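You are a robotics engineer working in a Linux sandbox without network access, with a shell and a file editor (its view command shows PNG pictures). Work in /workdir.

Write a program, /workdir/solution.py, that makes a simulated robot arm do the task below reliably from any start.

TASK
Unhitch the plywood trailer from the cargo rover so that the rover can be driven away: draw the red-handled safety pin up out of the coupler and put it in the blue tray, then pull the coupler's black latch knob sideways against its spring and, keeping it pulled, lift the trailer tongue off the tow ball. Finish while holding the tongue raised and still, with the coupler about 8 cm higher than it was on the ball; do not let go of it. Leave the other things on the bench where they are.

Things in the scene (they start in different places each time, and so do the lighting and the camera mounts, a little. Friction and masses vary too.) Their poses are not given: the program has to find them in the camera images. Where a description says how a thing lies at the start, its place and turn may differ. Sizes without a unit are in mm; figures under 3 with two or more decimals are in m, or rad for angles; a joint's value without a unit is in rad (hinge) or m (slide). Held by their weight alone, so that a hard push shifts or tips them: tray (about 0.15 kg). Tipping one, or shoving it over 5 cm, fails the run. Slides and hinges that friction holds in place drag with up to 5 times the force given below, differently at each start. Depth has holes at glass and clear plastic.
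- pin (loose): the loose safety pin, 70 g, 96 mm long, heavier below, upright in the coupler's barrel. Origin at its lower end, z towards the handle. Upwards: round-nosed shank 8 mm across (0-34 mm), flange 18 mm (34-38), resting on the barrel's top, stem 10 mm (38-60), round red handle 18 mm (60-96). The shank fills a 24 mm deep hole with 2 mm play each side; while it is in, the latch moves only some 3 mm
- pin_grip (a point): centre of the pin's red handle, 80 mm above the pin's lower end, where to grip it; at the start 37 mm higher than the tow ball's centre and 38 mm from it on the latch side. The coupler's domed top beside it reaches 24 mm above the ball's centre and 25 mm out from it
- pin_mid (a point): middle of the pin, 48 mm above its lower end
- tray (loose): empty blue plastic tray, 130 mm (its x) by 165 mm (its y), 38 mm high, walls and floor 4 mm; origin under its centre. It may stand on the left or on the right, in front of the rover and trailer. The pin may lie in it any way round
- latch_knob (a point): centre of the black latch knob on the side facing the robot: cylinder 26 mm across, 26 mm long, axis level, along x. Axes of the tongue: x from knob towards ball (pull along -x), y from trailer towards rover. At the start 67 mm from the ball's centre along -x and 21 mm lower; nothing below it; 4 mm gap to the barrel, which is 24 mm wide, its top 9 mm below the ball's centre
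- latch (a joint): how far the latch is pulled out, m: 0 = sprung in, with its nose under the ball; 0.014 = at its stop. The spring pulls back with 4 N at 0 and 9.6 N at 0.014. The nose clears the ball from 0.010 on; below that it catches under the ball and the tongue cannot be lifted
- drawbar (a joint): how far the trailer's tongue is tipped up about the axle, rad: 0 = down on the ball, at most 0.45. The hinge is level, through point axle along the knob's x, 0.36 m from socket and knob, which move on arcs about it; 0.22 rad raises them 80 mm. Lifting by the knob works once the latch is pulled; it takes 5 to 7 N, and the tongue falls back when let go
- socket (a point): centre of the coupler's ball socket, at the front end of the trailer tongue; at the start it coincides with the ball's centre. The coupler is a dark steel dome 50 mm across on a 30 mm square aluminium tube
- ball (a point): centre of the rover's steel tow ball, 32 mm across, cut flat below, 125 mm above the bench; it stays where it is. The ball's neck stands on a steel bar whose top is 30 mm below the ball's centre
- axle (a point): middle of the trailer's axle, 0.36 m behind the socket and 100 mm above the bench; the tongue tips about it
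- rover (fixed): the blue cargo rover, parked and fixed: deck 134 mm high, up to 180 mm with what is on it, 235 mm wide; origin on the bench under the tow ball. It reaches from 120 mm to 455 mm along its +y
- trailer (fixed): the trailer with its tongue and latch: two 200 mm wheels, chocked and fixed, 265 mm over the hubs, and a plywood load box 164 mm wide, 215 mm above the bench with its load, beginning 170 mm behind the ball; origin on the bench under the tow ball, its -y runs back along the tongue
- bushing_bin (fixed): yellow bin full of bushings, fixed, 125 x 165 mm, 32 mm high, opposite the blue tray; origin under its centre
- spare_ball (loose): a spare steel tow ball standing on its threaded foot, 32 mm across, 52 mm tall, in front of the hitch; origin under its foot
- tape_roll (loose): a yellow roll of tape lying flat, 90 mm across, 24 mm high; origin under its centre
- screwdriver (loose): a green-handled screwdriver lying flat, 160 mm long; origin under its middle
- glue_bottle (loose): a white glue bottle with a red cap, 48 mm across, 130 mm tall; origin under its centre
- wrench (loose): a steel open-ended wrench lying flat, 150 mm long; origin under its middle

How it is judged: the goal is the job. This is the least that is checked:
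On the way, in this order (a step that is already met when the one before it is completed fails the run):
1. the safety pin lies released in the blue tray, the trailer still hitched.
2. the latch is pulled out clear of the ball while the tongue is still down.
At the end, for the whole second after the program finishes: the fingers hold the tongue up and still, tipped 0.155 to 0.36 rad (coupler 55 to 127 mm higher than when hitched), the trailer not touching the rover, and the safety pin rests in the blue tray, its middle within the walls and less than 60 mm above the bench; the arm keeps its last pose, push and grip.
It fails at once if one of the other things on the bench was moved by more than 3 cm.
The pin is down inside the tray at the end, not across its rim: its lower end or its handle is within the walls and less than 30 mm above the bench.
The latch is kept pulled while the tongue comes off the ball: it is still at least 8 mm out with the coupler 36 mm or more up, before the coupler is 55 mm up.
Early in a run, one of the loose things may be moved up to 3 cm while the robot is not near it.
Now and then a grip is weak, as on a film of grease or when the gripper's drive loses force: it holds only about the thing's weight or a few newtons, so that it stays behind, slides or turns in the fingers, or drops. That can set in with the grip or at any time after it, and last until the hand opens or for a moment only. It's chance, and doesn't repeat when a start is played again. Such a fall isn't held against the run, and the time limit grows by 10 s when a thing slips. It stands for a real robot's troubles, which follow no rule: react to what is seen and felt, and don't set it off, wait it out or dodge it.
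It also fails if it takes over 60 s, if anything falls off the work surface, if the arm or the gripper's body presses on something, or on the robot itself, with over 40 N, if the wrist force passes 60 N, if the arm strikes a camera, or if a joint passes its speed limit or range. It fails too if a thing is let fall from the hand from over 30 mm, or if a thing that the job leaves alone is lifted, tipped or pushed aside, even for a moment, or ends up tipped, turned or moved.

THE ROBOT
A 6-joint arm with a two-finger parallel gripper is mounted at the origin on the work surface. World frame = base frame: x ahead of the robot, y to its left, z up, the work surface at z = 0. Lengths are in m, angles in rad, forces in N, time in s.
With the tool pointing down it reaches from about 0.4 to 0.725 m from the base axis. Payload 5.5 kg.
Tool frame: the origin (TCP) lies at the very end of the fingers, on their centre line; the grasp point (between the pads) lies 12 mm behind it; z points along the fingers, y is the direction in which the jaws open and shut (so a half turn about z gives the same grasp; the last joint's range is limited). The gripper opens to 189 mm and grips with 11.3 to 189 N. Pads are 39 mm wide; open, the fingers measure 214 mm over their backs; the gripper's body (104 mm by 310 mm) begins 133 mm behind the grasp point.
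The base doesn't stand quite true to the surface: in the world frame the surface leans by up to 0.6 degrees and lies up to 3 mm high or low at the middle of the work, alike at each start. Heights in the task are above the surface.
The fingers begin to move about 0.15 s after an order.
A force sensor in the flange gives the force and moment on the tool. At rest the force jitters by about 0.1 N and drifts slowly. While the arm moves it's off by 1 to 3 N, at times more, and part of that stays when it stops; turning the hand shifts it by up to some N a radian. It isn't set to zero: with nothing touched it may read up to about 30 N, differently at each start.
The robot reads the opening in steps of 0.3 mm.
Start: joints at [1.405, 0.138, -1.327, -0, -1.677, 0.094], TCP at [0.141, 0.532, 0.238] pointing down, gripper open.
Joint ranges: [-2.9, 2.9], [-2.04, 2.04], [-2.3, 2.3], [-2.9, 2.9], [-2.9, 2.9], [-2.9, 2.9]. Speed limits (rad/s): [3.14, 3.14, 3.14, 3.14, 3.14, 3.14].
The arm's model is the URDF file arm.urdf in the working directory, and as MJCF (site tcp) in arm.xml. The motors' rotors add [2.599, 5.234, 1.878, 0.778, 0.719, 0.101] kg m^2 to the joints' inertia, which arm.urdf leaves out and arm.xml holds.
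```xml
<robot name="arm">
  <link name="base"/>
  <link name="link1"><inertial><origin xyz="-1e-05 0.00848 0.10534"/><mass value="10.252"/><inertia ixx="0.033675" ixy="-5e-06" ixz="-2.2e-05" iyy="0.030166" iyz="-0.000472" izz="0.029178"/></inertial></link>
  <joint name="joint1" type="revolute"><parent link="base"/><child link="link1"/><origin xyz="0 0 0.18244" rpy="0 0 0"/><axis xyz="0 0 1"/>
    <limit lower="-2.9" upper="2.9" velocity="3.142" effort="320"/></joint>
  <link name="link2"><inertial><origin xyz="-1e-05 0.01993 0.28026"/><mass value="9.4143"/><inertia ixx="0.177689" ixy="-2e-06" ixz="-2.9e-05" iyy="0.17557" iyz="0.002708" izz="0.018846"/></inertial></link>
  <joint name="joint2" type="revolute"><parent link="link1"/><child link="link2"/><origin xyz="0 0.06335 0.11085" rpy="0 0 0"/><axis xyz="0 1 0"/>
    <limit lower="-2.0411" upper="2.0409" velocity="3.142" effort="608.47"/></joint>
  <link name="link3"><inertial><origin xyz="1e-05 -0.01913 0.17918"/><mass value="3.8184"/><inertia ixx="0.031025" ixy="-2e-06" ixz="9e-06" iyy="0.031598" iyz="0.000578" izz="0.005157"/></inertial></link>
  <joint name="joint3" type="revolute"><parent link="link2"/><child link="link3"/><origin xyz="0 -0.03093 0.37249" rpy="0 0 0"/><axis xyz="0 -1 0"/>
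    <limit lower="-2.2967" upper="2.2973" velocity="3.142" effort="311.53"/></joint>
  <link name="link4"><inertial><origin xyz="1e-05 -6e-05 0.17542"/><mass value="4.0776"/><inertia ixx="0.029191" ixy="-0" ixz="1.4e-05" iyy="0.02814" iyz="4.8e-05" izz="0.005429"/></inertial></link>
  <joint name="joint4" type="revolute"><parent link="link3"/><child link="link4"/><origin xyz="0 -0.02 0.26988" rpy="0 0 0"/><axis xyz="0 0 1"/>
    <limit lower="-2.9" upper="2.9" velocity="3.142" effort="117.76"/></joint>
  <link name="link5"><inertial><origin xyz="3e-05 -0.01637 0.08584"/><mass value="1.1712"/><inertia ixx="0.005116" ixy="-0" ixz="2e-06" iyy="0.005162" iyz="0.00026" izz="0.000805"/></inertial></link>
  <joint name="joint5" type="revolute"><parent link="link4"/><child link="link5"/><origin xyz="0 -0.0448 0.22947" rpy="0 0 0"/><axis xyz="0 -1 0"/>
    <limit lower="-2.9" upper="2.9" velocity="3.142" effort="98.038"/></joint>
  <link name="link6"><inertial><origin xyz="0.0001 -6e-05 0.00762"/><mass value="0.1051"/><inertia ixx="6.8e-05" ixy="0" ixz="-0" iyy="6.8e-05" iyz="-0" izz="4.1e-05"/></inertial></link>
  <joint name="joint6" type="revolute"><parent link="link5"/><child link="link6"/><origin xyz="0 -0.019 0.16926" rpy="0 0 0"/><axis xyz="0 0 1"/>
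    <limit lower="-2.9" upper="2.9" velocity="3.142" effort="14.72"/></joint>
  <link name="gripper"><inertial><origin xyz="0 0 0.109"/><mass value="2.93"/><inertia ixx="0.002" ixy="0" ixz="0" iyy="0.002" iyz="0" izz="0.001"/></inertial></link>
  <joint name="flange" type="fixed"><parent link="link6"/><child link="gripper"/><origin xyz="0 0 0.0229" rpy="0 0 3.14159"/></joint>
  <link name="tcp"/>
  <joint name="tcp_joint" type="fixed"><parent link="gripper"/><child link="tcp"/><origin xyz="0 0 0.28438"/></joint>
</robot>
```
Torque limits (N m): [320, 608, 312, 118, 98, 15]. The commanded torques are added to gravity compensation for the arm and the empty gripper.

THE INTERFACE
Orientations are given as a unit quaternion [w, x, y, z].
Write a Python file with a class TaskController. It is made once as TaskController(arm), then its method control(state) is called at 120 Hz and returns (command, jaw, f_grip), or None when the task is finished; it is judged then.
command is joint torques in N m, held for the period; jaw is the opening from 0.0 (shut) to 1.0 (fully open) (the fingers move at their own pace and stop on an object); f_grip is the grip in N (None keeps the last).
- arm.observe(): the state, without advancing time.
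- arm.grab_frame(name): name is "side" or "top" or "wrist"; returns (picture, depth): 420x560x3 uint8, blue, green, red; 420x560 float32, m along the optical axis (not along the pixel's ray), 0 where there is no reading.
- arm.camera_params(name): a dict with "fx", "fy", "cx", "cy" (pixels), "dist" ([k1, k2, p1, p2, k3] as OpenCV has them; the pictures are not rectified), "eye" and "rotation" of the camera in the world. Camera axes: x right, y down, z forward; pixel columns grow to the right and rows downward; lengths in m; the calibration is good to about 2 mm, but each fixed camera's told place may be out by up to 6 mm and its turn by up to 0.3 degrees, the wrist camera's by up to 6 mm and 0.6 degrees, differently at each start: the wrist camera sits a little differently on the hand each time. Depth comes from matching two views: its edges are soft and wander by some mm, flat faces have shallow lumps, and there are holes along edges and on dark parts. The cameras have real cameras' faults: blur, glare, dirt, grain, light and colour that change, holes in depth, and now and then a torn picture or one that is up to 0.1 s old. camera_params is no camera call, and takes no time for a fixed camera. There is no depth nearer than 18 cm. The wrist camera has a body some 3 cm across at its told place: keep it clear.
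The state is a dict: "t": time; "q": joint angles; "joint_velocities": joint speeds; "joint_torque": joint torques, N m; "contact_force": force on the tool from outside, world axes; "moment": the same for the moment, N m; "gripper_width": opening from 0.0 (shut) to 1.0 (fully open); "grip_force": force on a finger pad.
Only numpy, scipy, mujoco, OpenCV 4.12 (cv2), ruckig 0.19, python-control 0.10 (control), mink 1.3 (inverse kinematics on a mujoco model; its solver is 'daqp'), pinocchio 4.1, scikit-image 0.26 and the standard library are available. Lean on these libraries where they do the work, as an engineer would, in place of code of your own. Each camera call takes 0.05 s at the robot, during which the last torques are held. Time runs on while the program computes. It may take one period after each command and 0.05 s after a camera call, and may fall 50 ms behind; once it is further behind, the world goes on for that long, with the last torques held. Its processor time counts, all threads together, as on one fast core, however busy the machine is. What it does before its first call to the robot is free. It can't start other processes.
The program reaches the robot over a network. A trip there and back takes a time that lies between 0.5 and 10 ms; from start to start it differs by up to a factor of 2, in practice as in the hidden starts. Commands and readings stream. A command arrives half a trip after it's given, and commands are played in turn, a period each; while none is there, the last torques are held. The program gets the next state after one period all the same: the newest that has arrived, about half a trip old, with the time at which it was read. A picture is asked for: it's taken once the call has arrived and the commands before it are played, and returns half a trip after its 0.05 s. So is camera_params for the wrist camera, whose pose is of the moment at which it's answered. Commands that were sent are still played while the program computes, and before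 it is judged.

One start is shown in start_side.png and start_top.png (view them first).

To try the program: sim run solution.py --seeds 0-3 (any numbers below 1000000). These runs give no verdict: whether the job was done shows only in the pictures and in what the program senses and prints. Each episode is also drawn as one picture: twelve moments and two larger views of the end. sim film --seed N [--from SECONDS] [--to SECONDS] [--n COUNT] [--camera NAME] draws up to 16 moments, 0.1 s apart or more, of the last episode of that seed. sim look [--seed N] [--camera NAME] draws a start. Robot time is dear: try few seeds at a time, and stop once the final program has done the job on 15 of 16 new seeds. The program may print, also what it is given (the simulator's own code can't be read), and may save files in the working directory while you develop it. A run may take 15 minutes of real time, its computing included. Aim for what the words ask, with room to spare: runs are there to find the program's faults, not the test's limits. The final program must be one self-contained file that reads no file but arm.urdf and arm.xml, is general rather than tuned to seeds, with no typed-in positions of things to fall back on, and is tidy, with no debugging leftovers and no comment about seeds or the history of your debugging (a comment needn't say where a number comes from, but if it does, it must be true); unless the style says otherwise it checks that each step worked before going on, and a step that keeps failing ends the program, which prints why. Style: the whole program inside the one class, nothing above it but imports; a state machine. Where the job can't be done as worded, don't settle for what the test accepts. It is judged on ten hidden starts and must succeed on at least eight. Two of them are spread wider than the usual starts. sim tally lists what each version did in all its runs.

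View /workdir/start_side.png

View /workdir/start_top.png

```bash
cd /workdir; ls -la; cat arm.xml; sim --help; nproc; python --version
```

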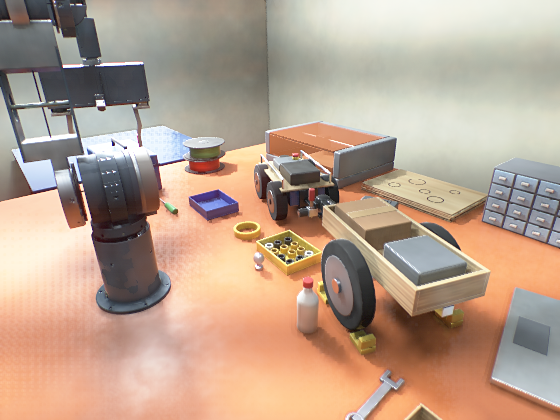

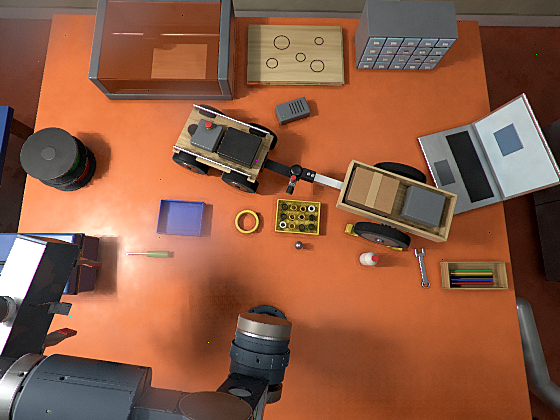

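```text
total 708
drwxr-xr-x  3 agent agent   4096 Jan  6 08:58 .
drwxr-xr-x 23 root  root    4096 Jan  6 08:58 ..
-rw-r--r--  1 agent agent   3053 Jan  1  1970 arm.urdf
-rw-r--r--  1 agent agent   2090 Jan  1  1970 arm.xml
drwxr-xr-x  2 agent agent   4096 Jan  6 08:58 pics
-rw-r--r--  1 agent agent 306195 Jan  1  1970 start_side.png
-rw-r--r--  1 agent agent 395104 Jan  1  1970 start_top.png
<mujoco model="arm">
  <compiler angle="radian" eulerseq="XYZ"/>
  <worldbody>
    <body name="link1" pos="0 0 0.18244" euler="0 0 0">
      <joint name="joint1" axis="0 0 1" range="-2.9 2.9" armature="2.6"/>
      <inertial pos="-1e-05 0.00848 0.10534" mass="10.252" fullinertia="0.033675 0.030166 0.029178 -5e-06 -2.2e-05 -0.000472"/>
      <body name="link2" pos="0 0.06335 0.11085" euler="0 0 0">
        <joint name="joint2" axis="0 1 0" range="-2.0411 2.0409" armature="5.23"/>
        <inertial pos="-1e-05 0.01993 0.28026" mass="9.4143" fullinertia="0.177689 0.17557 0.018846 -2e-06 -2.9e-05 0.002708"/>
        <body name="link3" pos="0 -0.03093 0.37249" euler="0 0 0">
          <joint name="joint3" axis="0 -1 0" range="-2.2967 2.2973" armature="1.88"/>
          <inertial pos="1e-05 -0.01913 0.17918" mass="3.8184" fullinertia="0.031025 0.031598 0.005157 -2e-06 9e-06 0.000578"/>
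          <body name="link4" pos="0 -0.02 0.26988" euler="0 0 0">
            <joint name="joint4" axis="0 0 1" range="-2.9 2.9" armature="0.778"/>
            <inertial pos="1e-05 -6e-05 0.17542" mass="4.0776" fullinertia="0.029191 0.02814 0.005429 -0 1.4e-05 4.8e-05"/>
            <body name="link5" pos="0 -0.0448 0.22947" euler="0 0 0">
              <joint name="joint5" axis="0 -1 0" range="-2.9 2.9" armature="0.719"/>
              <inertial pos="3e-05 -0.01637 0.08584" mass="1.1712" fullinertia="0.005116 0.005162 0.000805 -0 2e-06 0.00026"/>
              <body name="link6" pos="0 -0.019 0.16926" euler="0 0 0">
                <joint name="joint6" axis="0 0 1" range="-2.9 2.9" armature="0.101"/>
                <inertial pos="0.0001 -6e-05 0.00762" mass="0.1051" fullinertia="6.8e-05 6.8e-05 4.1e-05 0 -0 -0"/>
                <body name="gripper" pos="0 0 0.0229" euler="0 0 3.14159">
                  <inertial pos="0 0 0.109" mass="2.93" diaginertia="0.002 0.002 0.001"/>
                  <site name="tcp" pos="0 0 0.28438"/>
                </body>
              </body>
            </body>
          </body>
        </body>
      </body>
    </body>
  </worldbody>
</mujoco>usage: sim [-h] {run,look,film,tally} ...

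positional arguments:
  {run,look,film,tally}

options:
  -h, --help            show this help message and exit
4
Python 3.13.15
```

```bash
cd /workdir; sim run --help; sim look --help; sim film --help; for s in 0 1 2 3 4 5; do sim look --seed $s --camera top; done; ls pics
```

```text
usage: sim run [-h] [--seeds SEEDS] [--film] program

positional arguments:
  program

options:
  -h, --help     show this help message and exit
  --seeds SEEDS
  --film
usage: sim look [-h] [--seed SEED] [--camera CAMERA]

options:
  -h, --help       show this help message and exit
  --seed SEED
  --camera CAMERA
usage: sim film [-h] [--seed SEED] [--from START] [--to STOP] [--n N]
                [--camera CAMERA]

options:
  -h, --help       show this help message and exit
  --seed SEED
  --from START
  --to STOP
  --n N
  --camera CAMERA
picture: /workdir/pics/look_1.png
picture: /workdir/pics/look_2.png
picture: /workdir/pics/look_3.png
picture: /workdir/pics/look_4.png
picture: /workdir/pics/look_5.png
picture: /workdir/pics/look_6.png
look_1.png
look_2.png
look_3.png
look_4.png
look_5.png
look_6.png
```

```bash
cd /workdir; for s in 6 7 8 9 10 11; do sim look --seed $s --camera top; done; sim look --seed 0 --camera wrist; python -c "
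import cv2,numpy as np
im=[cv2.imread(f'pics/look_{i}.png') for i in range(1,13)]
print(im[0].shape)
im=[cv2.resize(i,(560,420)) for i in im]
cv2.imwrite('m.png',np.vstack([np.hstack(im[i*3:i*3+3]) for i in range(4)]))"
```

View /workdir/m.png

View /workdir/pics/look_13.png

```text
picture: /workdir/pics/look_7.png
picture: /workdir/pics/look_8.png
picture: /workdir/pics/look_9.png
picture: /workdir/pics/look_10.png
picture: /workdir/pics/look_11.png
picture: /workdir/pics/look_12.png
picture: /workdir/pics/look_13.png
(420, 560, 3)
```

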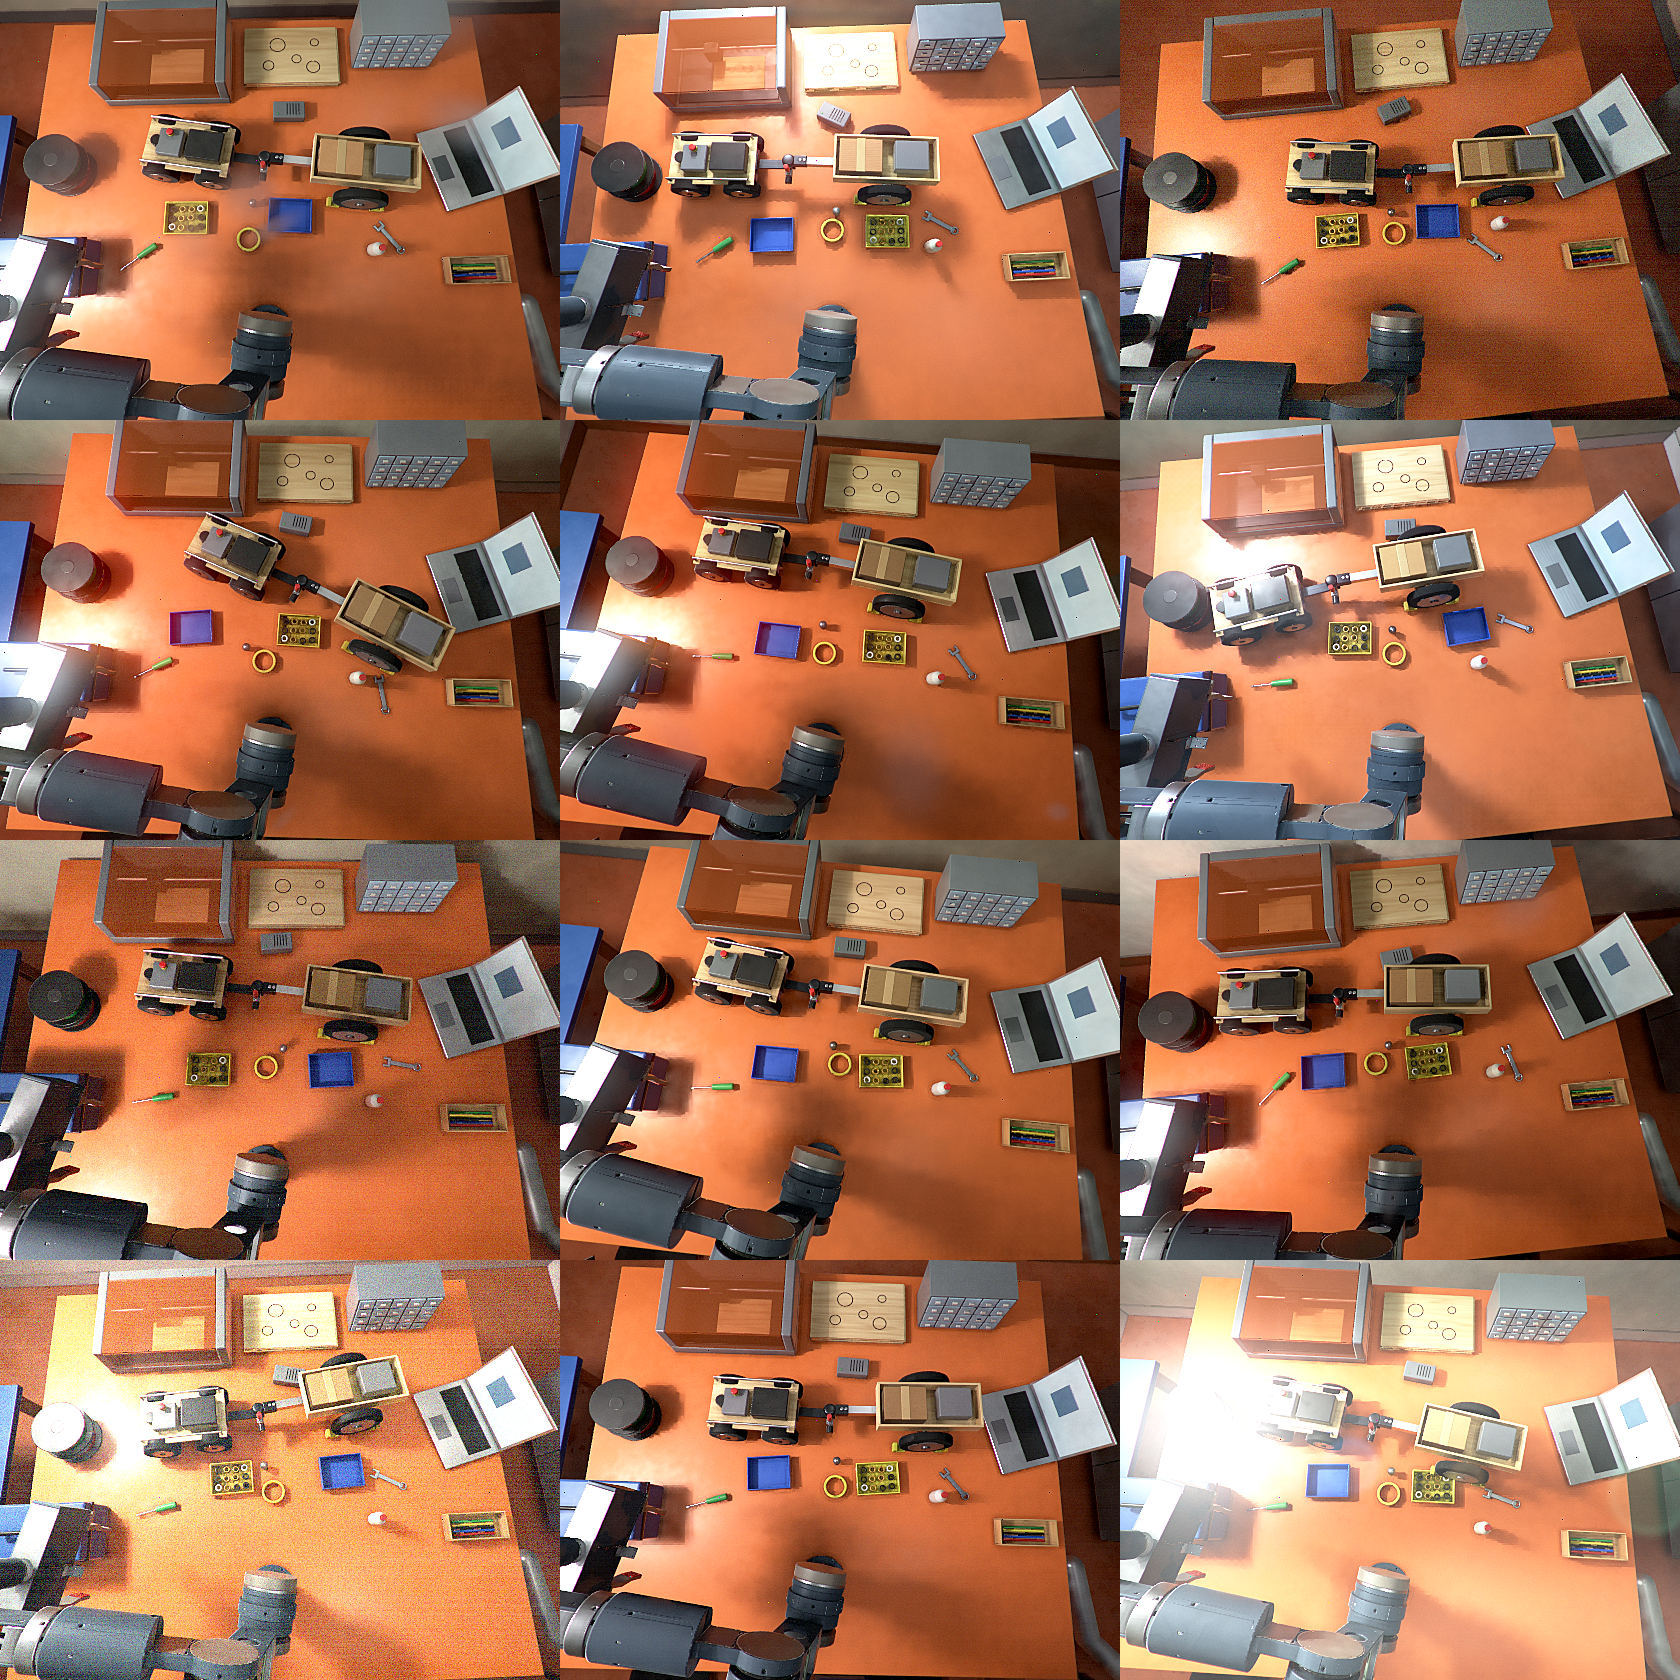

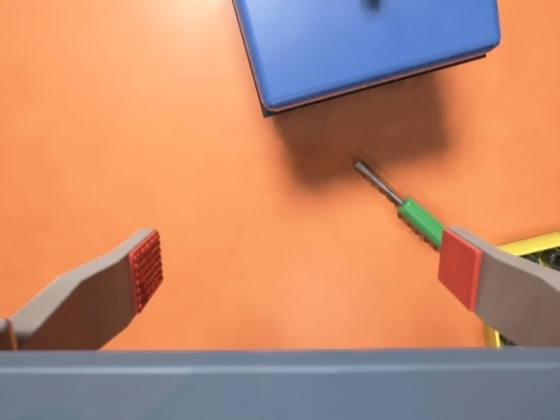

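```bash
cd /workdir; mkdir -p data; cat > cap.py <<'E'
import numpy as np, pickle, time, os
class TaskController:
    def __init__(s, arm): s.arm=arm
    def control(s, st):
        d={'st':st}
        for n in ('top','side','wrist'):
            d[n]=(s.arm.grab_frame(n), s.arm.camera_params(n))
        d['st2']=s.arm.observe()
        k=len([f for f in os.listdir('data') if f.startswith('s')])
        pickle.dump(d,open(f'data/s{time.time():.3f}.pkl','wb'))
        print(st, d['st2']); 
        for n in ('top','side','wrist'): print(n,d[n][1])
        return None
E
sim run cap.py --seeds 0; ls data; sim tally
```

```text
seed 0: ran (1.45 s)
  peaks (forces smoothed over 0.04 s; joint_speed as a share of its limit): {'wrist_N': 0.17, 'joint_speed': 0.0}
  printed:
    {'t': 0.0, 'q': array([ 1.40459658e+00,  1.37995195e-01, -1.32780633e+00,  1.12509088e-04,
           -1.67669692e+00,  9.35926621e-02]), 'joint_velocities': array([ 3.07644815e-04, -1.77465383e-04, -6.18483046e-04, -2.57720305e-04,
           -5.11899825e-04, -1.98695625e-05]), 'joint_torque': array([ 2.72208241e-02, -5.42373469e+01,  4.42297879e+01, -2.63382662e+00,
           -7.15167760e-02,  1.14625300e-02]), 'contact_force': array([ 2.60825176,  4.69465557, -7.84323657]), 'moment': array([ 0.12149072, -0.15521249, -0.0510788 ]), 'grip_force': 0.0, 'gripper_width': 0.9996817988969027} {'t': 0.15, 'q': array([ 1.40459576e+00,  1.37997091e-01, -1.32780963e+00,  1.08484557e-04,
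           -1.67669111e+00,  9.36008143e-02]), 'joint_velocities': array([-1.15792375e-05,  2.08612701e-04, -1.51022726e-04, -3.19335836e-04,
            5.22416713e-04,  2.89807308e-04]), 'joint_torque': array([-2.07496816e-03, -5.49572492e+01,  4.48623921e+01, -2.56756284e+00,
           -5.23921948e-02,  5.83487150e-02]), 'contact_force': array([ 2.62433543,  4.7721248 , -7.75875179]), 'moment': array([ 0.12891929, -0.15120095, -0.0536558 ]), 'grip_force': 0.0, 'gripper_width': 0.9996817988969027}
    top {'fx': 320.55625000000003, 'fy': 320.6525, 'cx': 281.67, 'cy': 203.83875, 'dist': array([-0.0326 ,  0.03686, -0.00016, -0.00024, -0.01284]), 'eye': array([ 0.20506391, -0.06749539,  1.23104515]), 'rotation': array([ 0.07805732, -0.69381207,  0.71208079, -0.07397851])}
    side {'fx': 374.18062499999996, 'fy': 374.18062499999996, 'cx': 278.38, 'cy': 209.3425, 'dist': array([0., 0., 0., 0., 0.]), 'eye': array([-0.2011435 , -0.88129152,  0.57789817]), 'rotation': array([-0.51377505,  0.79204032, -0.2752098 ,  0.18156789])}
    wrist {'fx': 381.19374999999997, 'fy': 380.71250000000003, 'cx': 281.60875000000004, 'cy': 210.9, 'dist': array([-5.357e-02,  5.939e-02, -7.800e-04, -1.000e-05, -2.017e-02]), 'eye': array([0.15232523, 0.61795044, 0.48263647]), 'rotation': array([ 0.11873928,  0.98447429, -0.12838389, -0.01513068])}
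1 run
s1799226189.812.pkl
version 1, cap.py: 1 runs, on seeds 0; peak wrist force 0 N, highest fall 0 mm, largest shift of a thing to be left alone 0 mm
The program as it stands hasn't run.
```

```bash
cd /workdir; cat > u.py <<'E'
import numpy as np, pickle, glob, cv2, mujoco
from scipy.spatial.transform import Rotation as Rot
np.set_printoptions(precision=4,suppress=True,linewidth=160)
m=mujoco.MjModel.from_xml_path('arm.xml'); d=mujoco.MjData(m)
def fk(q):
    d.qpos[:]=q; mujoco.mj_kinematics(m,d); return d.site_xpos[0].copy(), d.site_xmat[0].reshape(3,3).copy()
def RM(q): return Rot.from_quat(q,scalar_first=True).as_matrix()
def cloud(dep,c):
    K=np.array([[c['fx'],0,c['cx']],[0,c['fy'],c['cy']],[0,0,1]])
    u,v=np.meshgrid(np.arange(560.),np.arange(420.))
    n=cv2.undistortPoints(np.stack([u,v],-1).reshape(-1,1,2),K,np.array(c['dist'])).reshape(420,560,2)
    r=np.dstack([n,np.ones((420,560))])
    return (r*dep[...,None])@RM(c['rotation']).T+c['eye']
def hv(P,dep,lo=-.01,hi=.22):
    z=cv2.applyColorMap(np.clip((P[...,2]-lo)/(hi-lo)*255,0,255).astype(np.uint8),cv2.COLORMAP_TURBO); z[dep==0]=0; return z
E
python -c "
from u import *
D=pickle.load(open(glob.glob('data/s*')[0],'rb'))
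p,R=fk(D['st']['q']);print(p,R)
c=D['wrist'][1];print(R.T@(c['eye']-p),R.T@RM(c['rotation']))
o=[]
for n in ('top','side','wrist'):
    (im,dep),c=D[n];P=cloud(dep,c);o.append(np.hstack([im,hv(P,dep)]))
cv2.imwrite('m.png',cv2.resize(np.vstack(o),None,fx=1.5,fy=1.5))
"
```

View /workdir/m.png

```text
[0.1412 0.5314 0.238 ] [[ 0.2569  0.9664 -0.0003]
 [ 0.9664 -0.2569 -0.0009]
 [-0.0009 -0.     -1.    ]]
[ 0.0863 -0.0115 -0.2447] [[ 0.0005 -0.9716 -0.2368]
 [ 1.      0.0003  0.0008]
 [-0.0007 -0.2368  0.9716]]
```

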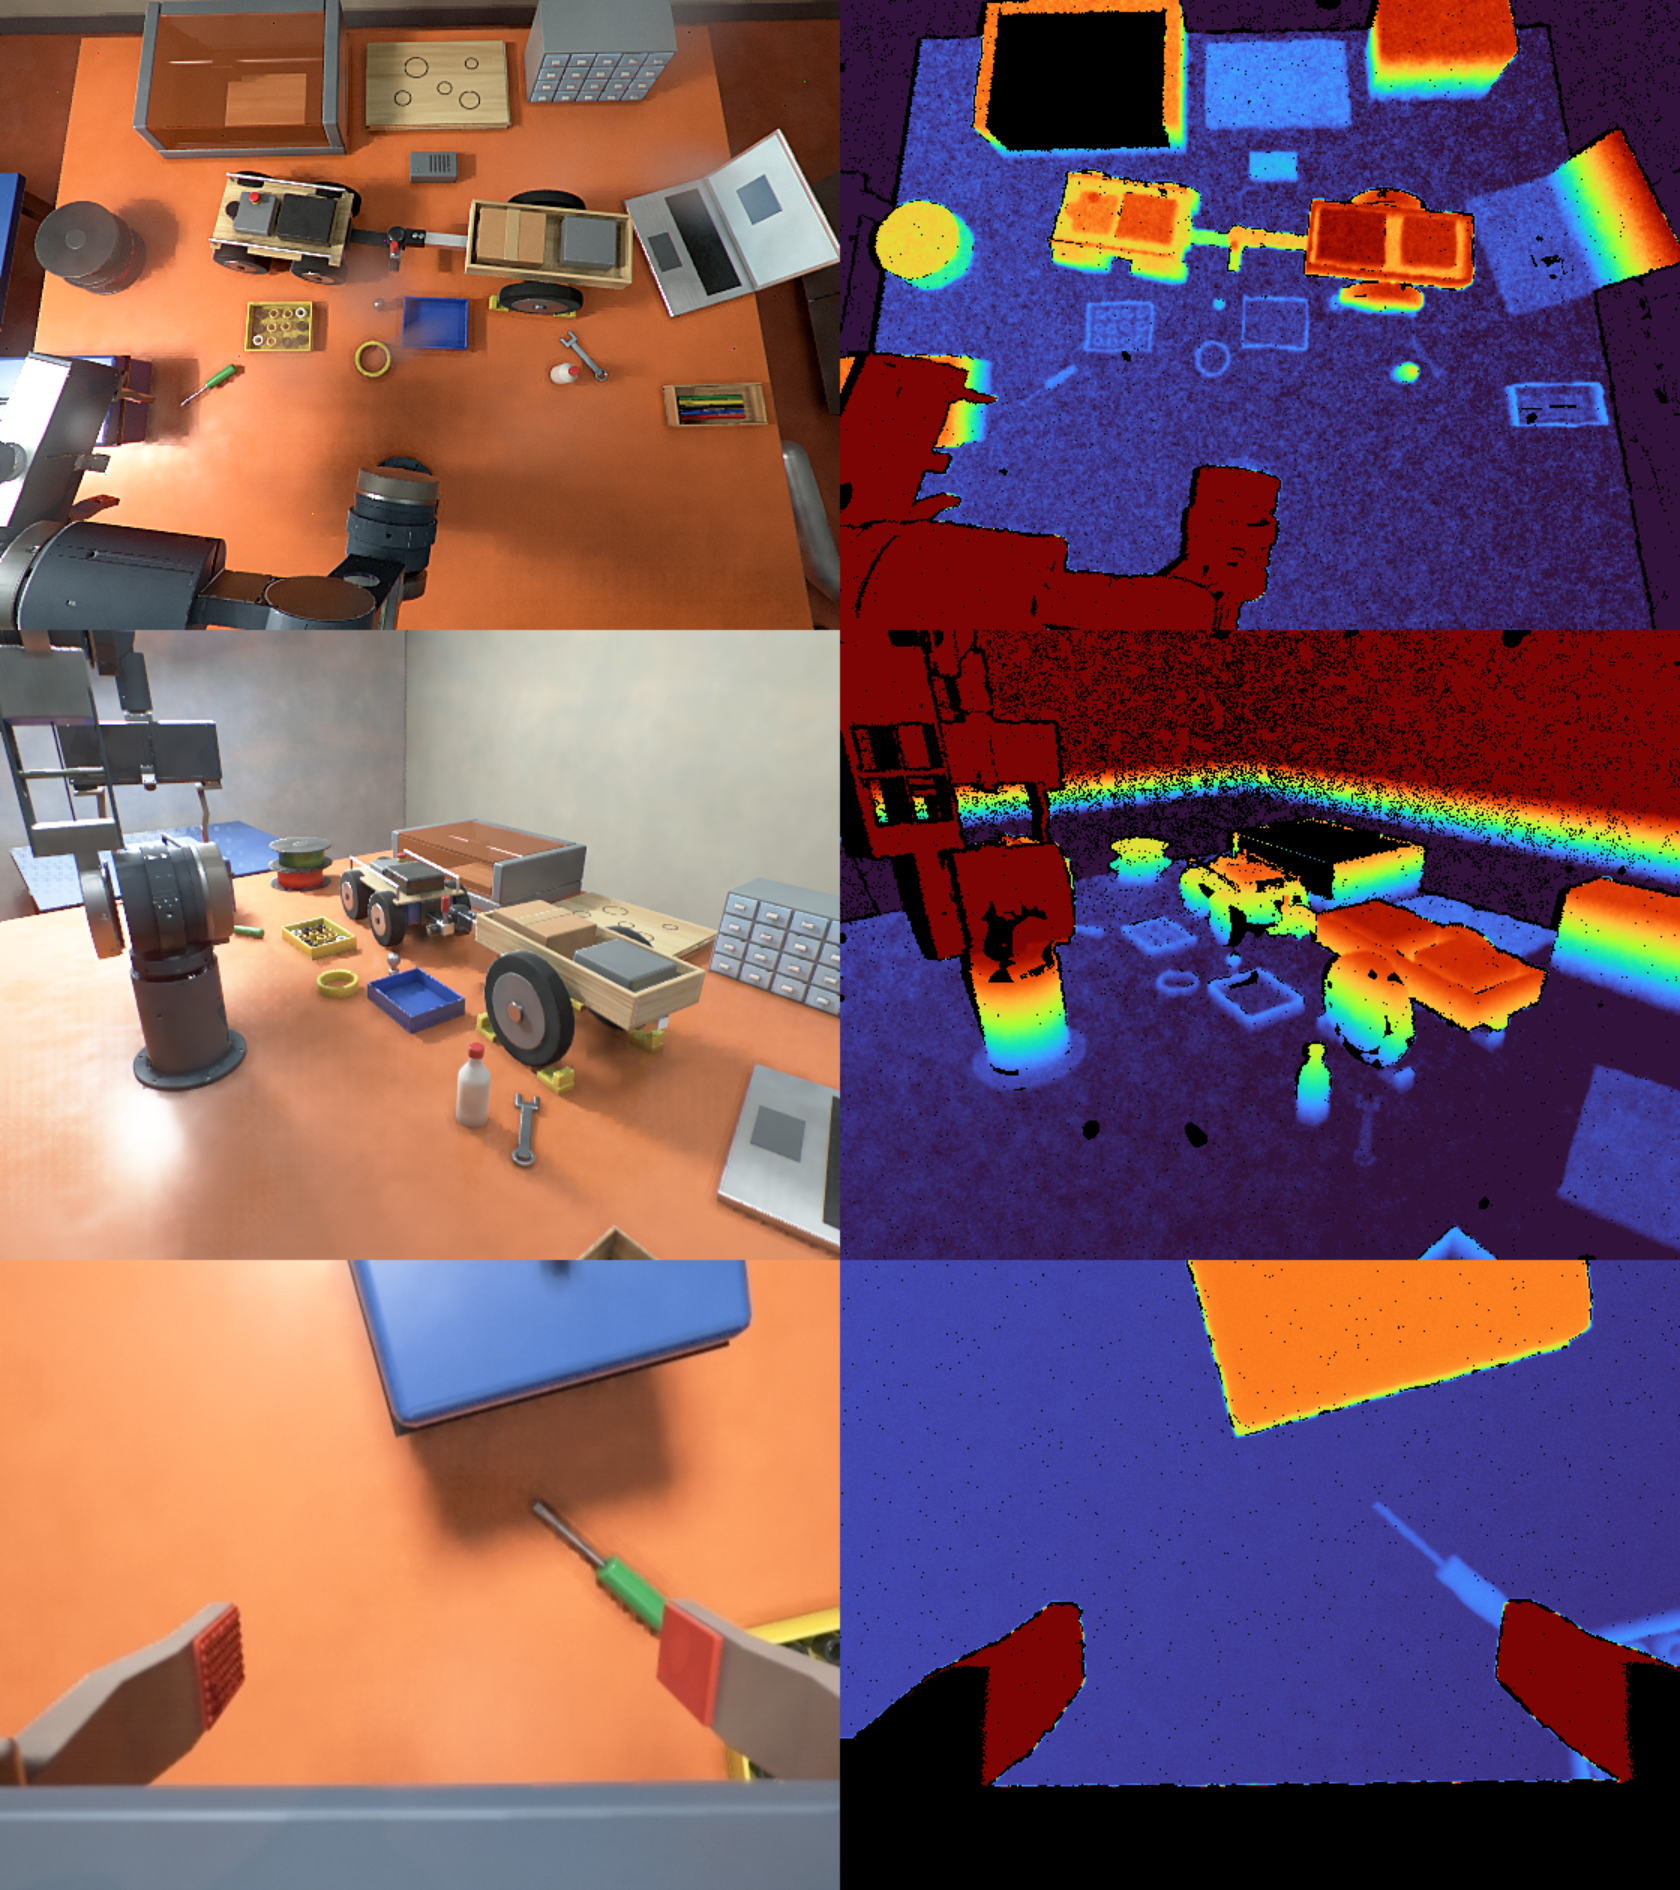

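```bash
cd /workdir; sed -i '/print/d;/for n in (.top.,.side.,.wrist.): *$/!b' cap.py; cat cap.py; for s in 2 3 5 9 11; do sim run cap.py --seeds $s | head -1; done; cat > v1.py <<'E'
from u import *
o=[];f=[]
for fn in sorted(glob.glob('data/s*')):
    D=pickle.load(open(fn,'rb'))
    (im,dep),c=D['top'];P=cloud(dep,c);ok=dep>0
    p=P[ok];col=im[ok]
    b=p[(abs(p[:,2])<.015)&(p[:,0]>.15)&(p[:,0]<.8)&(abs(p[:,1])<.6)]
    print('plane',np.linalg.lstsq(np.c_[b[:,0]-.5,b[:,1],np.ones(len(b))],b[:,2],rcond=None)[0])
    i=((0.9-p[:,0])/.005).astype(int);j=((.7-p[:,1])/.005).astype(int);k=(i>=0)&(i<150)&(j>=0)&(j<280)
    H=np.full((150,280),-1.);np.maximum.at(H,(i[k],j[k]),p[k,2])
    o.append(cv2.resize(hv(np.dstack([H,H,H]),H>-1),None,fx=3,fy=3,interpolation=0))
    (im,dep),c=D['wrist'];P=cloud(dep,c);t,R=fk(D['st']['q'])
    print(R.T@(c['eye']-t),Rot.from_matrix(R.T@RM(c['rotation'])).as_euler('xyz',degrees=True))
    T=((P-t)@R)[dep>0];T=T[T[:,2]<.02]
    g=np.full((300,840,3),255,np.uint8)
    for a,bb,off in((1,2,300),(0,2,720)):
        for x in T: cv2.circle(g,(int(off+x[a]*2400),int(240+x[bb]*2400)),0,(255,0,0) if x[1]>0 else (0,0,255))
        cv2.line(g,(off,0),(off,300),0)
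    cv2.line(g,(0,240),(840,240),0)
    f.append(g)
cv2.imwrite('m.png',np.vstack([np.hstack(o[i:i+2]) for i in (0,2,4)]))
cv2.imwrite('m2.png',np.vstack([np.hstack(f[i:i+2]) for i in (0,2,4)]))
E
python v1.py
```

View /workdir/m.png

View /workdir/m2.png

```text
import numpy as np, pickle, time, os
class TaskController:
    def __init__(s, arm): s.arm=arm
    def control(s, st):
        d={'st':st}
        for n in ('top','side','wrist'):
            d[n]=(s.arm.grab_frame(n), s.arm.camera_params(n))
        d['st2']=s.arm.observe()
        k=len([f for f in os.listdir('data') if f.startswith('s')])
        pickle.dump(d,open(f'data/s{time.time():.3f}.pkl','wb'))
        return None
seed 2: ran (1.46 s)
seed 3: ran (1.46 s)
seed 5: ran (1.46 s)
seed 9: ran (1.45 s)
seed 11: ran (1.46 s)
plane [0.0017 0.0075 0.0011]
[ 0.0863 -0.0115 -0.2447] [-13.6972   0.0415  89.9709]
plane [0.0037 0.006  0.0034]
[ 0.0863 -0.0115 -0.2447] [-13.6967   0.0414  89.9707]
plane [-0.0008  0.0031  0.0015]
[ 0.0863 -0.0115 -0.2447] [-13.697    0.0414  89.9708]
plane [ 0.0017  0.0071 -0.001 ]
[ 0.0863 -0.0115 -0.2447] [-13.6971   0.0411  89.971 ]
plane [ 0.0032  0.0052 -0.0037]
[ 0.0863 -0.0115 -0.2447] [-13.6971   0.0418  89.9708]
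plane [-0.0017  0.0051 -0.0001]
[ 0.0863 -0.0115 -0.2447] [-13.6967   0.0409  89.9706]
```

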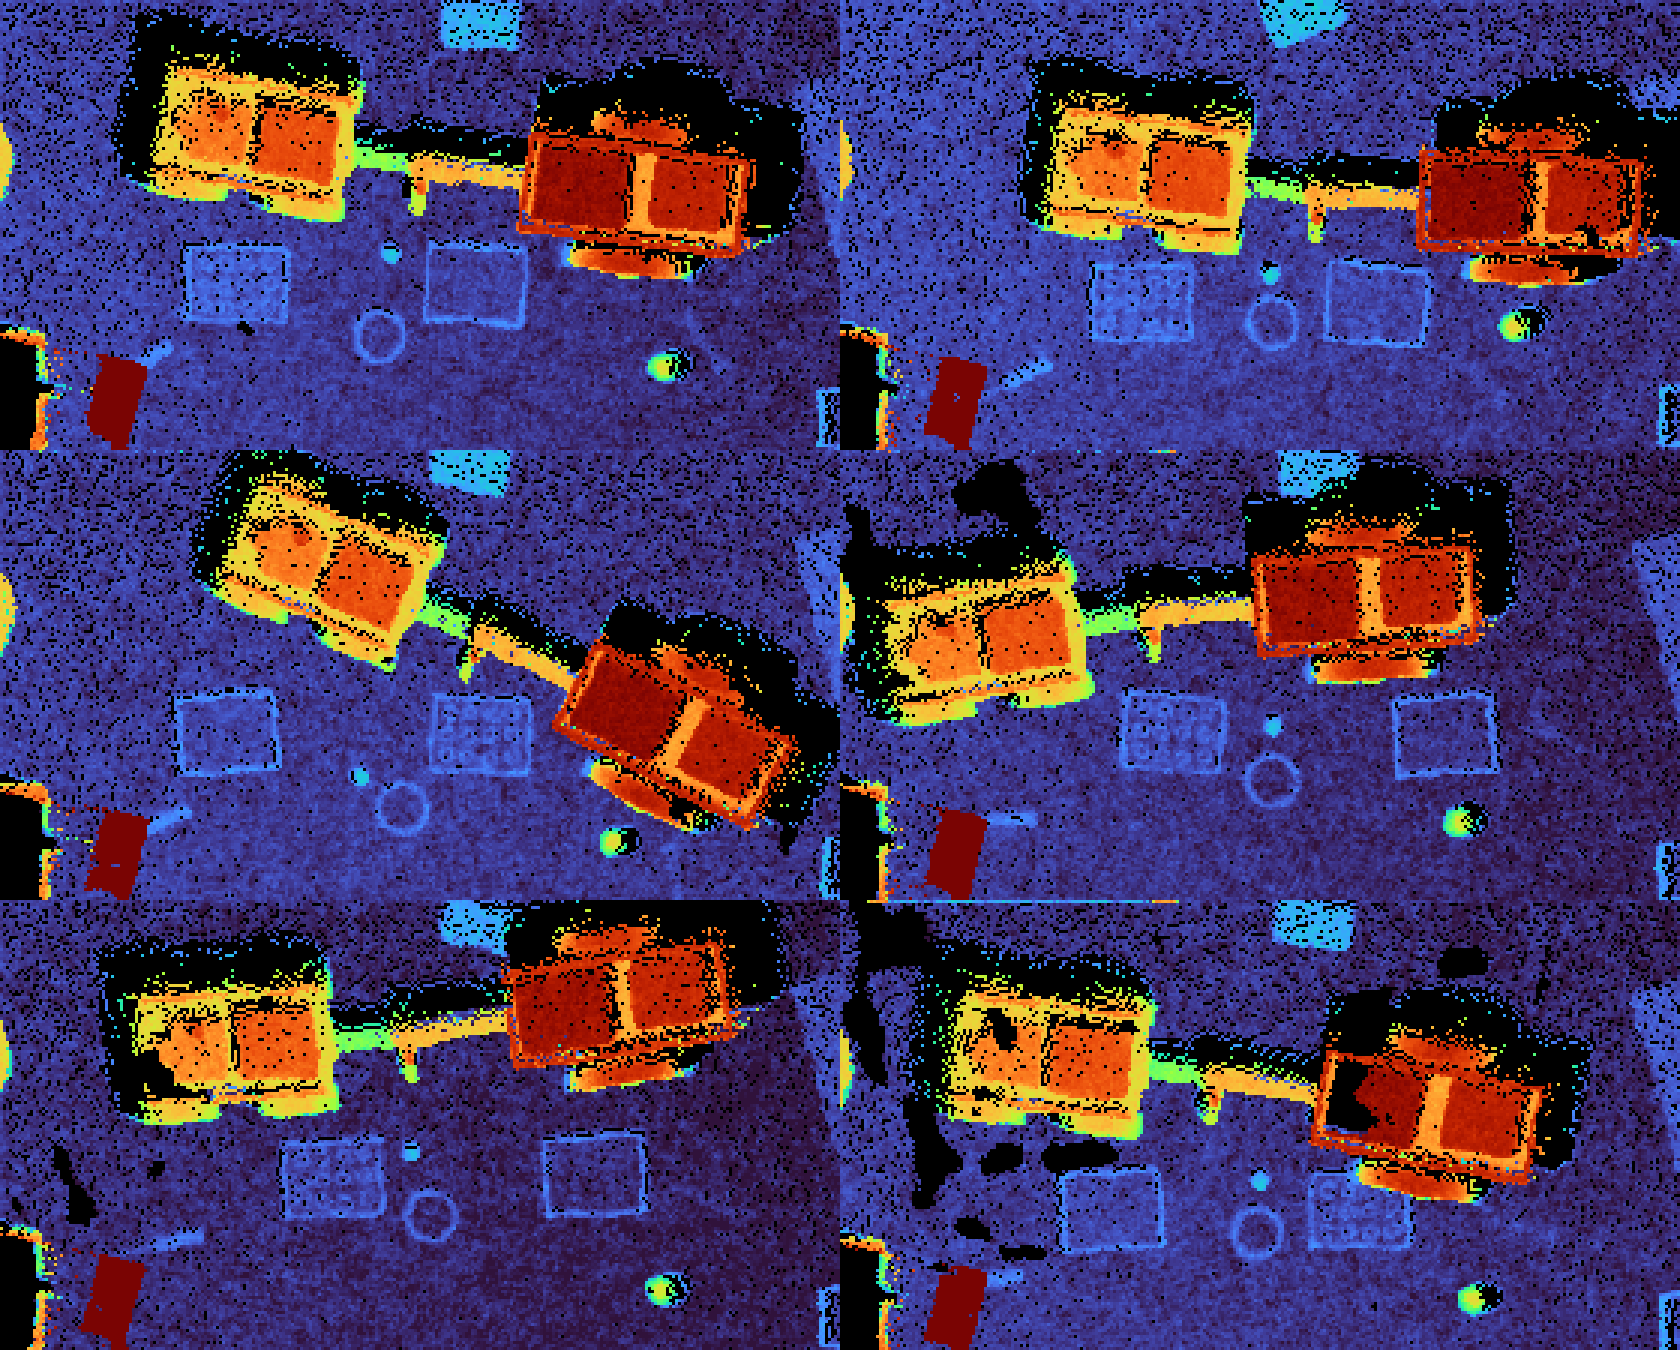

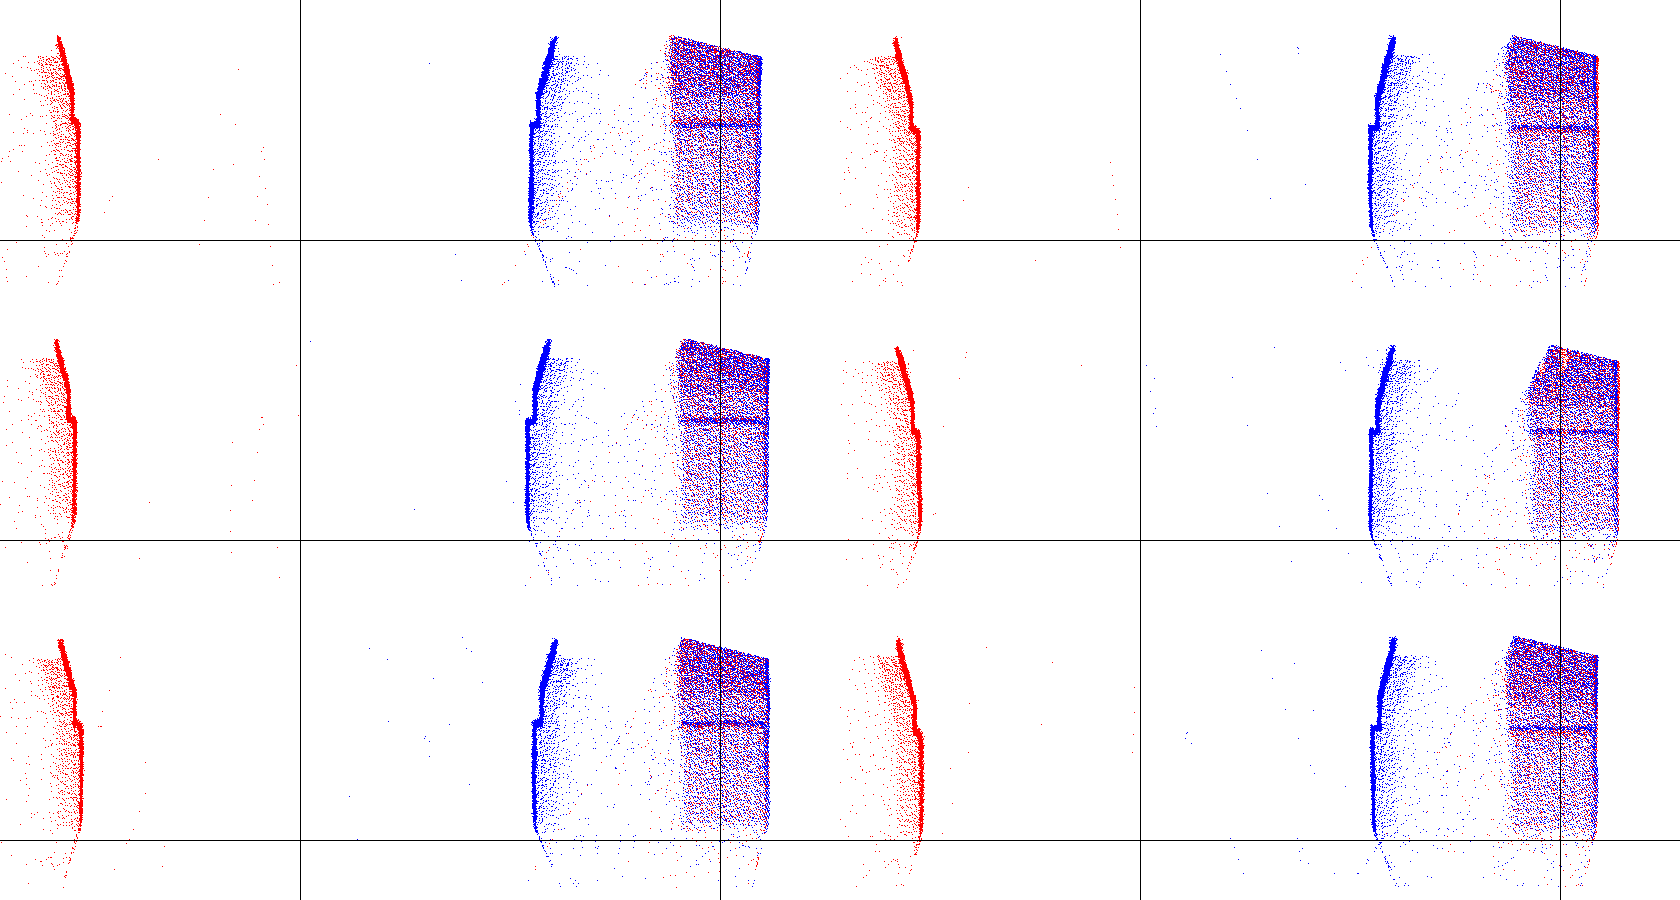

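```bash
cd /workdir; cat > p1.py <<'E'
import cv2
import mink
import mujoco
import numpy as np
from ruckig import InputParameter, Ruckig, Trajectory
from scipy.optimize import least_squares
from scipy.spatial.transform import Rotation
import pickle,time

class TaskController:
    DT=1/120
    CELL=.005
    MAP_ORIGIN=np.array([.1,-.8]); MAP_SHAPE=(180,320)
    def __init__(self, arm):
        cv2.setNumThreads(1)
        self.model=mujoco.MjModel.from_xml_path('arm.xml'); self.model.opt.gravity[:]=0
        self.data=mujoco.MjData(self.model)
        self.cfg=mink.Configuration(self.model)
        self.task=mink.FrameTask('tcp','site',1.,.5)
        self.arm=arm; self.run=None; self.jaw=1.; self.grip=20.; self.rays={}; self.log=[]; self.fr=[]
    def control(self, s):
        self.s=s
        if self.run is None:
            self.q_ref=s['q'].copy(); self.v_ref=np.zeros(6); self.a_ref=np.zeros(6); self.I=np.zeros(6)
            self.p,self.R=self.fk(self.q_ref); self.run=self.main()
        self.q_next=self.q_ref
        if next(self.run,'end')=='end':
            pickle.dump((self.log,self.fr),open(f'data/p{time.time():.3f}.pkl','wb')); return None
        v=(self.q_next-self.q_ref)/self.DT; a=np.clip((v-self.v_ref)/self.DT,-20,20)
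        e=self.q_ref-s['q']; ev=(v+self.v_ref)/2-s['joint_velocities']
        self.q_ref,self.v_ref=self.q_next,v
        d=self.data; d.qpos[:]=s['q']; d.qvel[:]=s['joint_velocities']
        self.I+=2000*e*self.DT
        d.qacc[:]=a+400*e+34*ev+self.I
        mujoco.mj_inverse(self.model,d)
        tau=d.qfrc_inverse.copy()
        self.log.append(np.r_[s['t'],s['q'],e,tau,v,s['contact_force'],s['moment'],s['gripper_width'],s['grip_force'],self.fk(s['q'])[0]-self.fk(e+s['q'])[0]])
        return tau,self.jaw,self.grip
    def fk(self,q):
        self.data.qpos[:]=q; mujoco.mj_kinematics(self.model,self.data)
        return self.data.site_xpos[0].copy(), self.data.site_xmat[0].reshape(3,3).copy()
    def ik(self,p,R,q,n):
        self.cfg.update(q)
        self.task.set_target(mink.SE3.from_rotation_and_translation(mink.SO3.from_matrix(R),p))
        for _ in range(n):
            v=mink.solve_ik(self.cfg,[self.task],1.,'daqp',damping=1e-5,limits=[])
            self.cfg.integrate_inplace(v/max(1,np.abs(v).max()/.4),1.)
        return self.cfg.q.copy()
    def profile(self,v,a):
        i=InputParameter(1); i.current_position=[0.]; i.target_position=[1.]; i.max_velocity=[v]; i.max_acceleration=[a]; i.max_jerk=[a*6]
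        t=Trajectory(1); Ruckig(1).calculate(i,t)
        for x in np.arange(self.DT,t.duration+self.DT,self.DT): yield t.at_time(min(x,t.duration))[0][0]
    def swing(self,p,R):
        q0=self.q_ref; q1=self.ik(p,R,q0,25); L=np.abs(q1-q0).max(); print(q1)
        for u in self.profile(1.2/L,2.5/L):
            self.q_next=q0+u*(q1-q0); yield
        self.p,self.R=p,R
    def move(self,p,R,v=.25):
        p0,R0=self.p,self.R; w=Rotation.from_matrix(R@R0.T).as_rotvec()
        L=max(np.linalg.norm(p-p0),.25*np.linalg.norm(w),1e-4)
        for u in self.profile(v/L,.7/L):
            self.p,self.R=p0+u*(p-p0),Rotation.from_rotvec(u*w).as_matrix()@R0
            self.q_next=self.ik(self.p,self.R,self.q_ref,2); yield
    def wait(self,t):
        for _ in range(int(t/self.DT)): yield
    def look(self,n):
        im,dep=self.arm.grab_frame(n); c=self.arm.camera_params(n)
        self.fr.append((n,im,dep,c,self.s))
        if n not in self.rays:
            K=np.array([[c['fx'],0,c['cx']],[0,c['fy'],c['cy']],[0,0,1]])
            uv=np.dstack(np.meshgrid(np.arange(560.),np.arange(420.))).reshape(-1,1,2)
            self.rays[n]=np.c_[cv2.undistortPoints(uv,K,np.array(c['dist']))[:,0],np.ones(len(uv))]
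        ok=dep.ravel()>0
        return (self.rays[n][ok]*dep.ravel()[ok,None])@Rotation.from_quat(c['rotation'],scalar_first=True).as_matrix().T+c['eye'], im.reshape(-1,3)[ok]
    def down(self,yaw,tilt=0.):
        return Rotation.from_euler('ZYX',[yaw,-tilt,np.pi]).as_matrix()
    def rig(self,P):
        ij=((P[:,:2]-self.MAP_ORIGIN)/self.CELL).astype(int); k=((ij>=0)&(ij<self.MAP_SHAPE)).all(1)
        H=np.full(self.MAP_SHAPE,-1.,np.float32); np.maximum.at(H,tuple(ij[k].T),P[k,2])
        parts=[((-.08,.08),(-.36,-.175),(.16,.235),1),((-.015,.015),(-.16,.02),(.12,.16),1),((-.08,-.025),(-.16,-.03),(-.02,.07),.7),((-.075,-.03),(-.012,.012),(.1,.19),.5),((-.02,.02),(.035,.1),(.08,.115),.5),((-.07,.07),(.16,.3),(.12,.19),.5)]
        g=np.arange(-75,76)*self.CELL; X,Y=np.meshgrid(g,g,indexing='ij'); best=(-1,)
        for yaw in np.radians(np.arange(-48,49,4)):
            x=np.cos(yaw)*X+np.sin(yaw)*Y; y=-np.sin(yaw)*X+np.cos(yaw)*Y; S=0
            for a,b,z,w in parts:
                K=((x>=a[0])&(x<=a[1])&(y>=b[0])&(y<=b[1])).astype(np.float32)
                S=S+w*cv2.filter2D(((H>z[0])&(H<z[1])).astype(np.float32),-1,K/K.sum(),borderType=cv2.BORDER_CONSTANT)
            i=np.unravel_index(S.argmax(),S.shape)
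            if S[i]>best[0]: best=(S[i],self.MAP_ORIGIN+(np.array(i)+.5)*self.CELL,yaw)
            yield
        return best
    def main(self):
        P,C=self.look('top'); yield
        self.look('wrist'); yield
        sc,xy,yaw=yield from self.rig(P); print(sc,xy,yaw,self.s['t'])
        F=Rotation.from_euler('z',yaw).as_matrix(); b=np.r_[xy,.125]
        yield from self.move(self.p+[0,0,.06],self.R)
        yield from self.swing(b+F@[-.05,0,.15],self.down(yaw))
        yield from self.wait(.5); self.look('wrist'); yield; self.look('wrist'); yield
        yield from self.move(b+F@[-.075,0,.1],self.down(yaw,.45))
        yield from self.wait(.5); self.look('wrist'); yield; self.look('side'); yield
        self.jaw=.25
        yield from self.move(b+F@[-.07,0,.075],self.down(yaw))
        yield from self.wait(1); self.look('wrist'); yield
        self.jaw=0
        yield from self.move(b+F@[-.2,-.1,.12],self.down(yaw))
        yield from self.wait(.5); self.look('wrist'); yield
E
python - <<'E'
from u import *
import p1,time
for fn in sorted(glob.glob('data/s*')):
    D=pickle.load(open(fn,'rb'));(im,dep),c=D['top'];P=cloud(dep,c)[dep>0]
    T=p1.TaskController(None);g=T.rig(P);t=time.time()
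    try:
        while 1: next(g)
    except StopIteration as e: print(e.value,time.time()-t)
t=time.time();q=T.ik(np.array([.55,0,.27]),T.down(0),D['st']['q'],25);print(q,time.time()-t,T.fk(q))
for p,tl in (([.5,0,.16],.45),([.45,0,.16],.45),([.35,0,.05],0),([.3,0,.05],0),([.7,0,.1],0),([.35,0,.22],0)):
    print(p,tl,T.ik(np.array(p),T.down(0,tl),q,25))
E
```

```text
(np.float32(3.6683505), array([ 0.6225, -0.0025]), np.float64(-0.13962634015954636)) 0.5110020637512207
(np.float32(3.6024294), array([ 0.5775, -0.0975]), np.float64(-0.06981317007977318)) 0.4733254909515381
(np.float32(3.6038265), array([ 0.5875, -0.1075]), np.float64(-0.4886921905584123)) 0.439807653427124
(np.float32(3.6660566), array([0.6225, 0.1775]), np.float64(0.06981317007977318)) 0.44223642349243164
(np.float32(3.4785368), array([0.6725, 0.0225]), np.float64(0.13962634015954636)) 0.4386327266693115
(np.float32(3.2892442), array([0.5975, 0.0725]), np.float64(-0.13962634015954636)) 0.42605161666870117
[ 0.0936  0.1496 -1.2503 -0.     -1.7417  0.0936] 0.0020415782928466797 (array([ 0.55, -0.  ,  0.27]), array([[ 1.,  0.,  0.],
       [ 0., -1., -0.],
       [ 0.,  0., -1.]]))
[0.5, 0, 0.16] 0.45 [ 0.1756 -0.6023 -2.2063 -0.0856 -1.0951  0.1977]
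[0.45, 0, 0.16] 0.45 [ 0.212  -0.7771 -2.2999 -0.0992 -1.1793  0.2294]
[0.35, 0, 0.05] 0 [ 0.1473 -0.3867 -2.1832 -0.     -1.3451  0.1473]
[0.3, 0, 0.05] 0 [ 0.1721 -0.5568 -2.2945 -0.     -1.4038  0.1721]
[0.7, 0, 0.1] 0 [ 0.0735  0.5659 -1.0673 -0.     -1.5084  0.0735]
[0.35, 0, 0.22] 0 [ 0.1473 -0.4123 -1.8587 -0.     -1.6952  0.1473]
```

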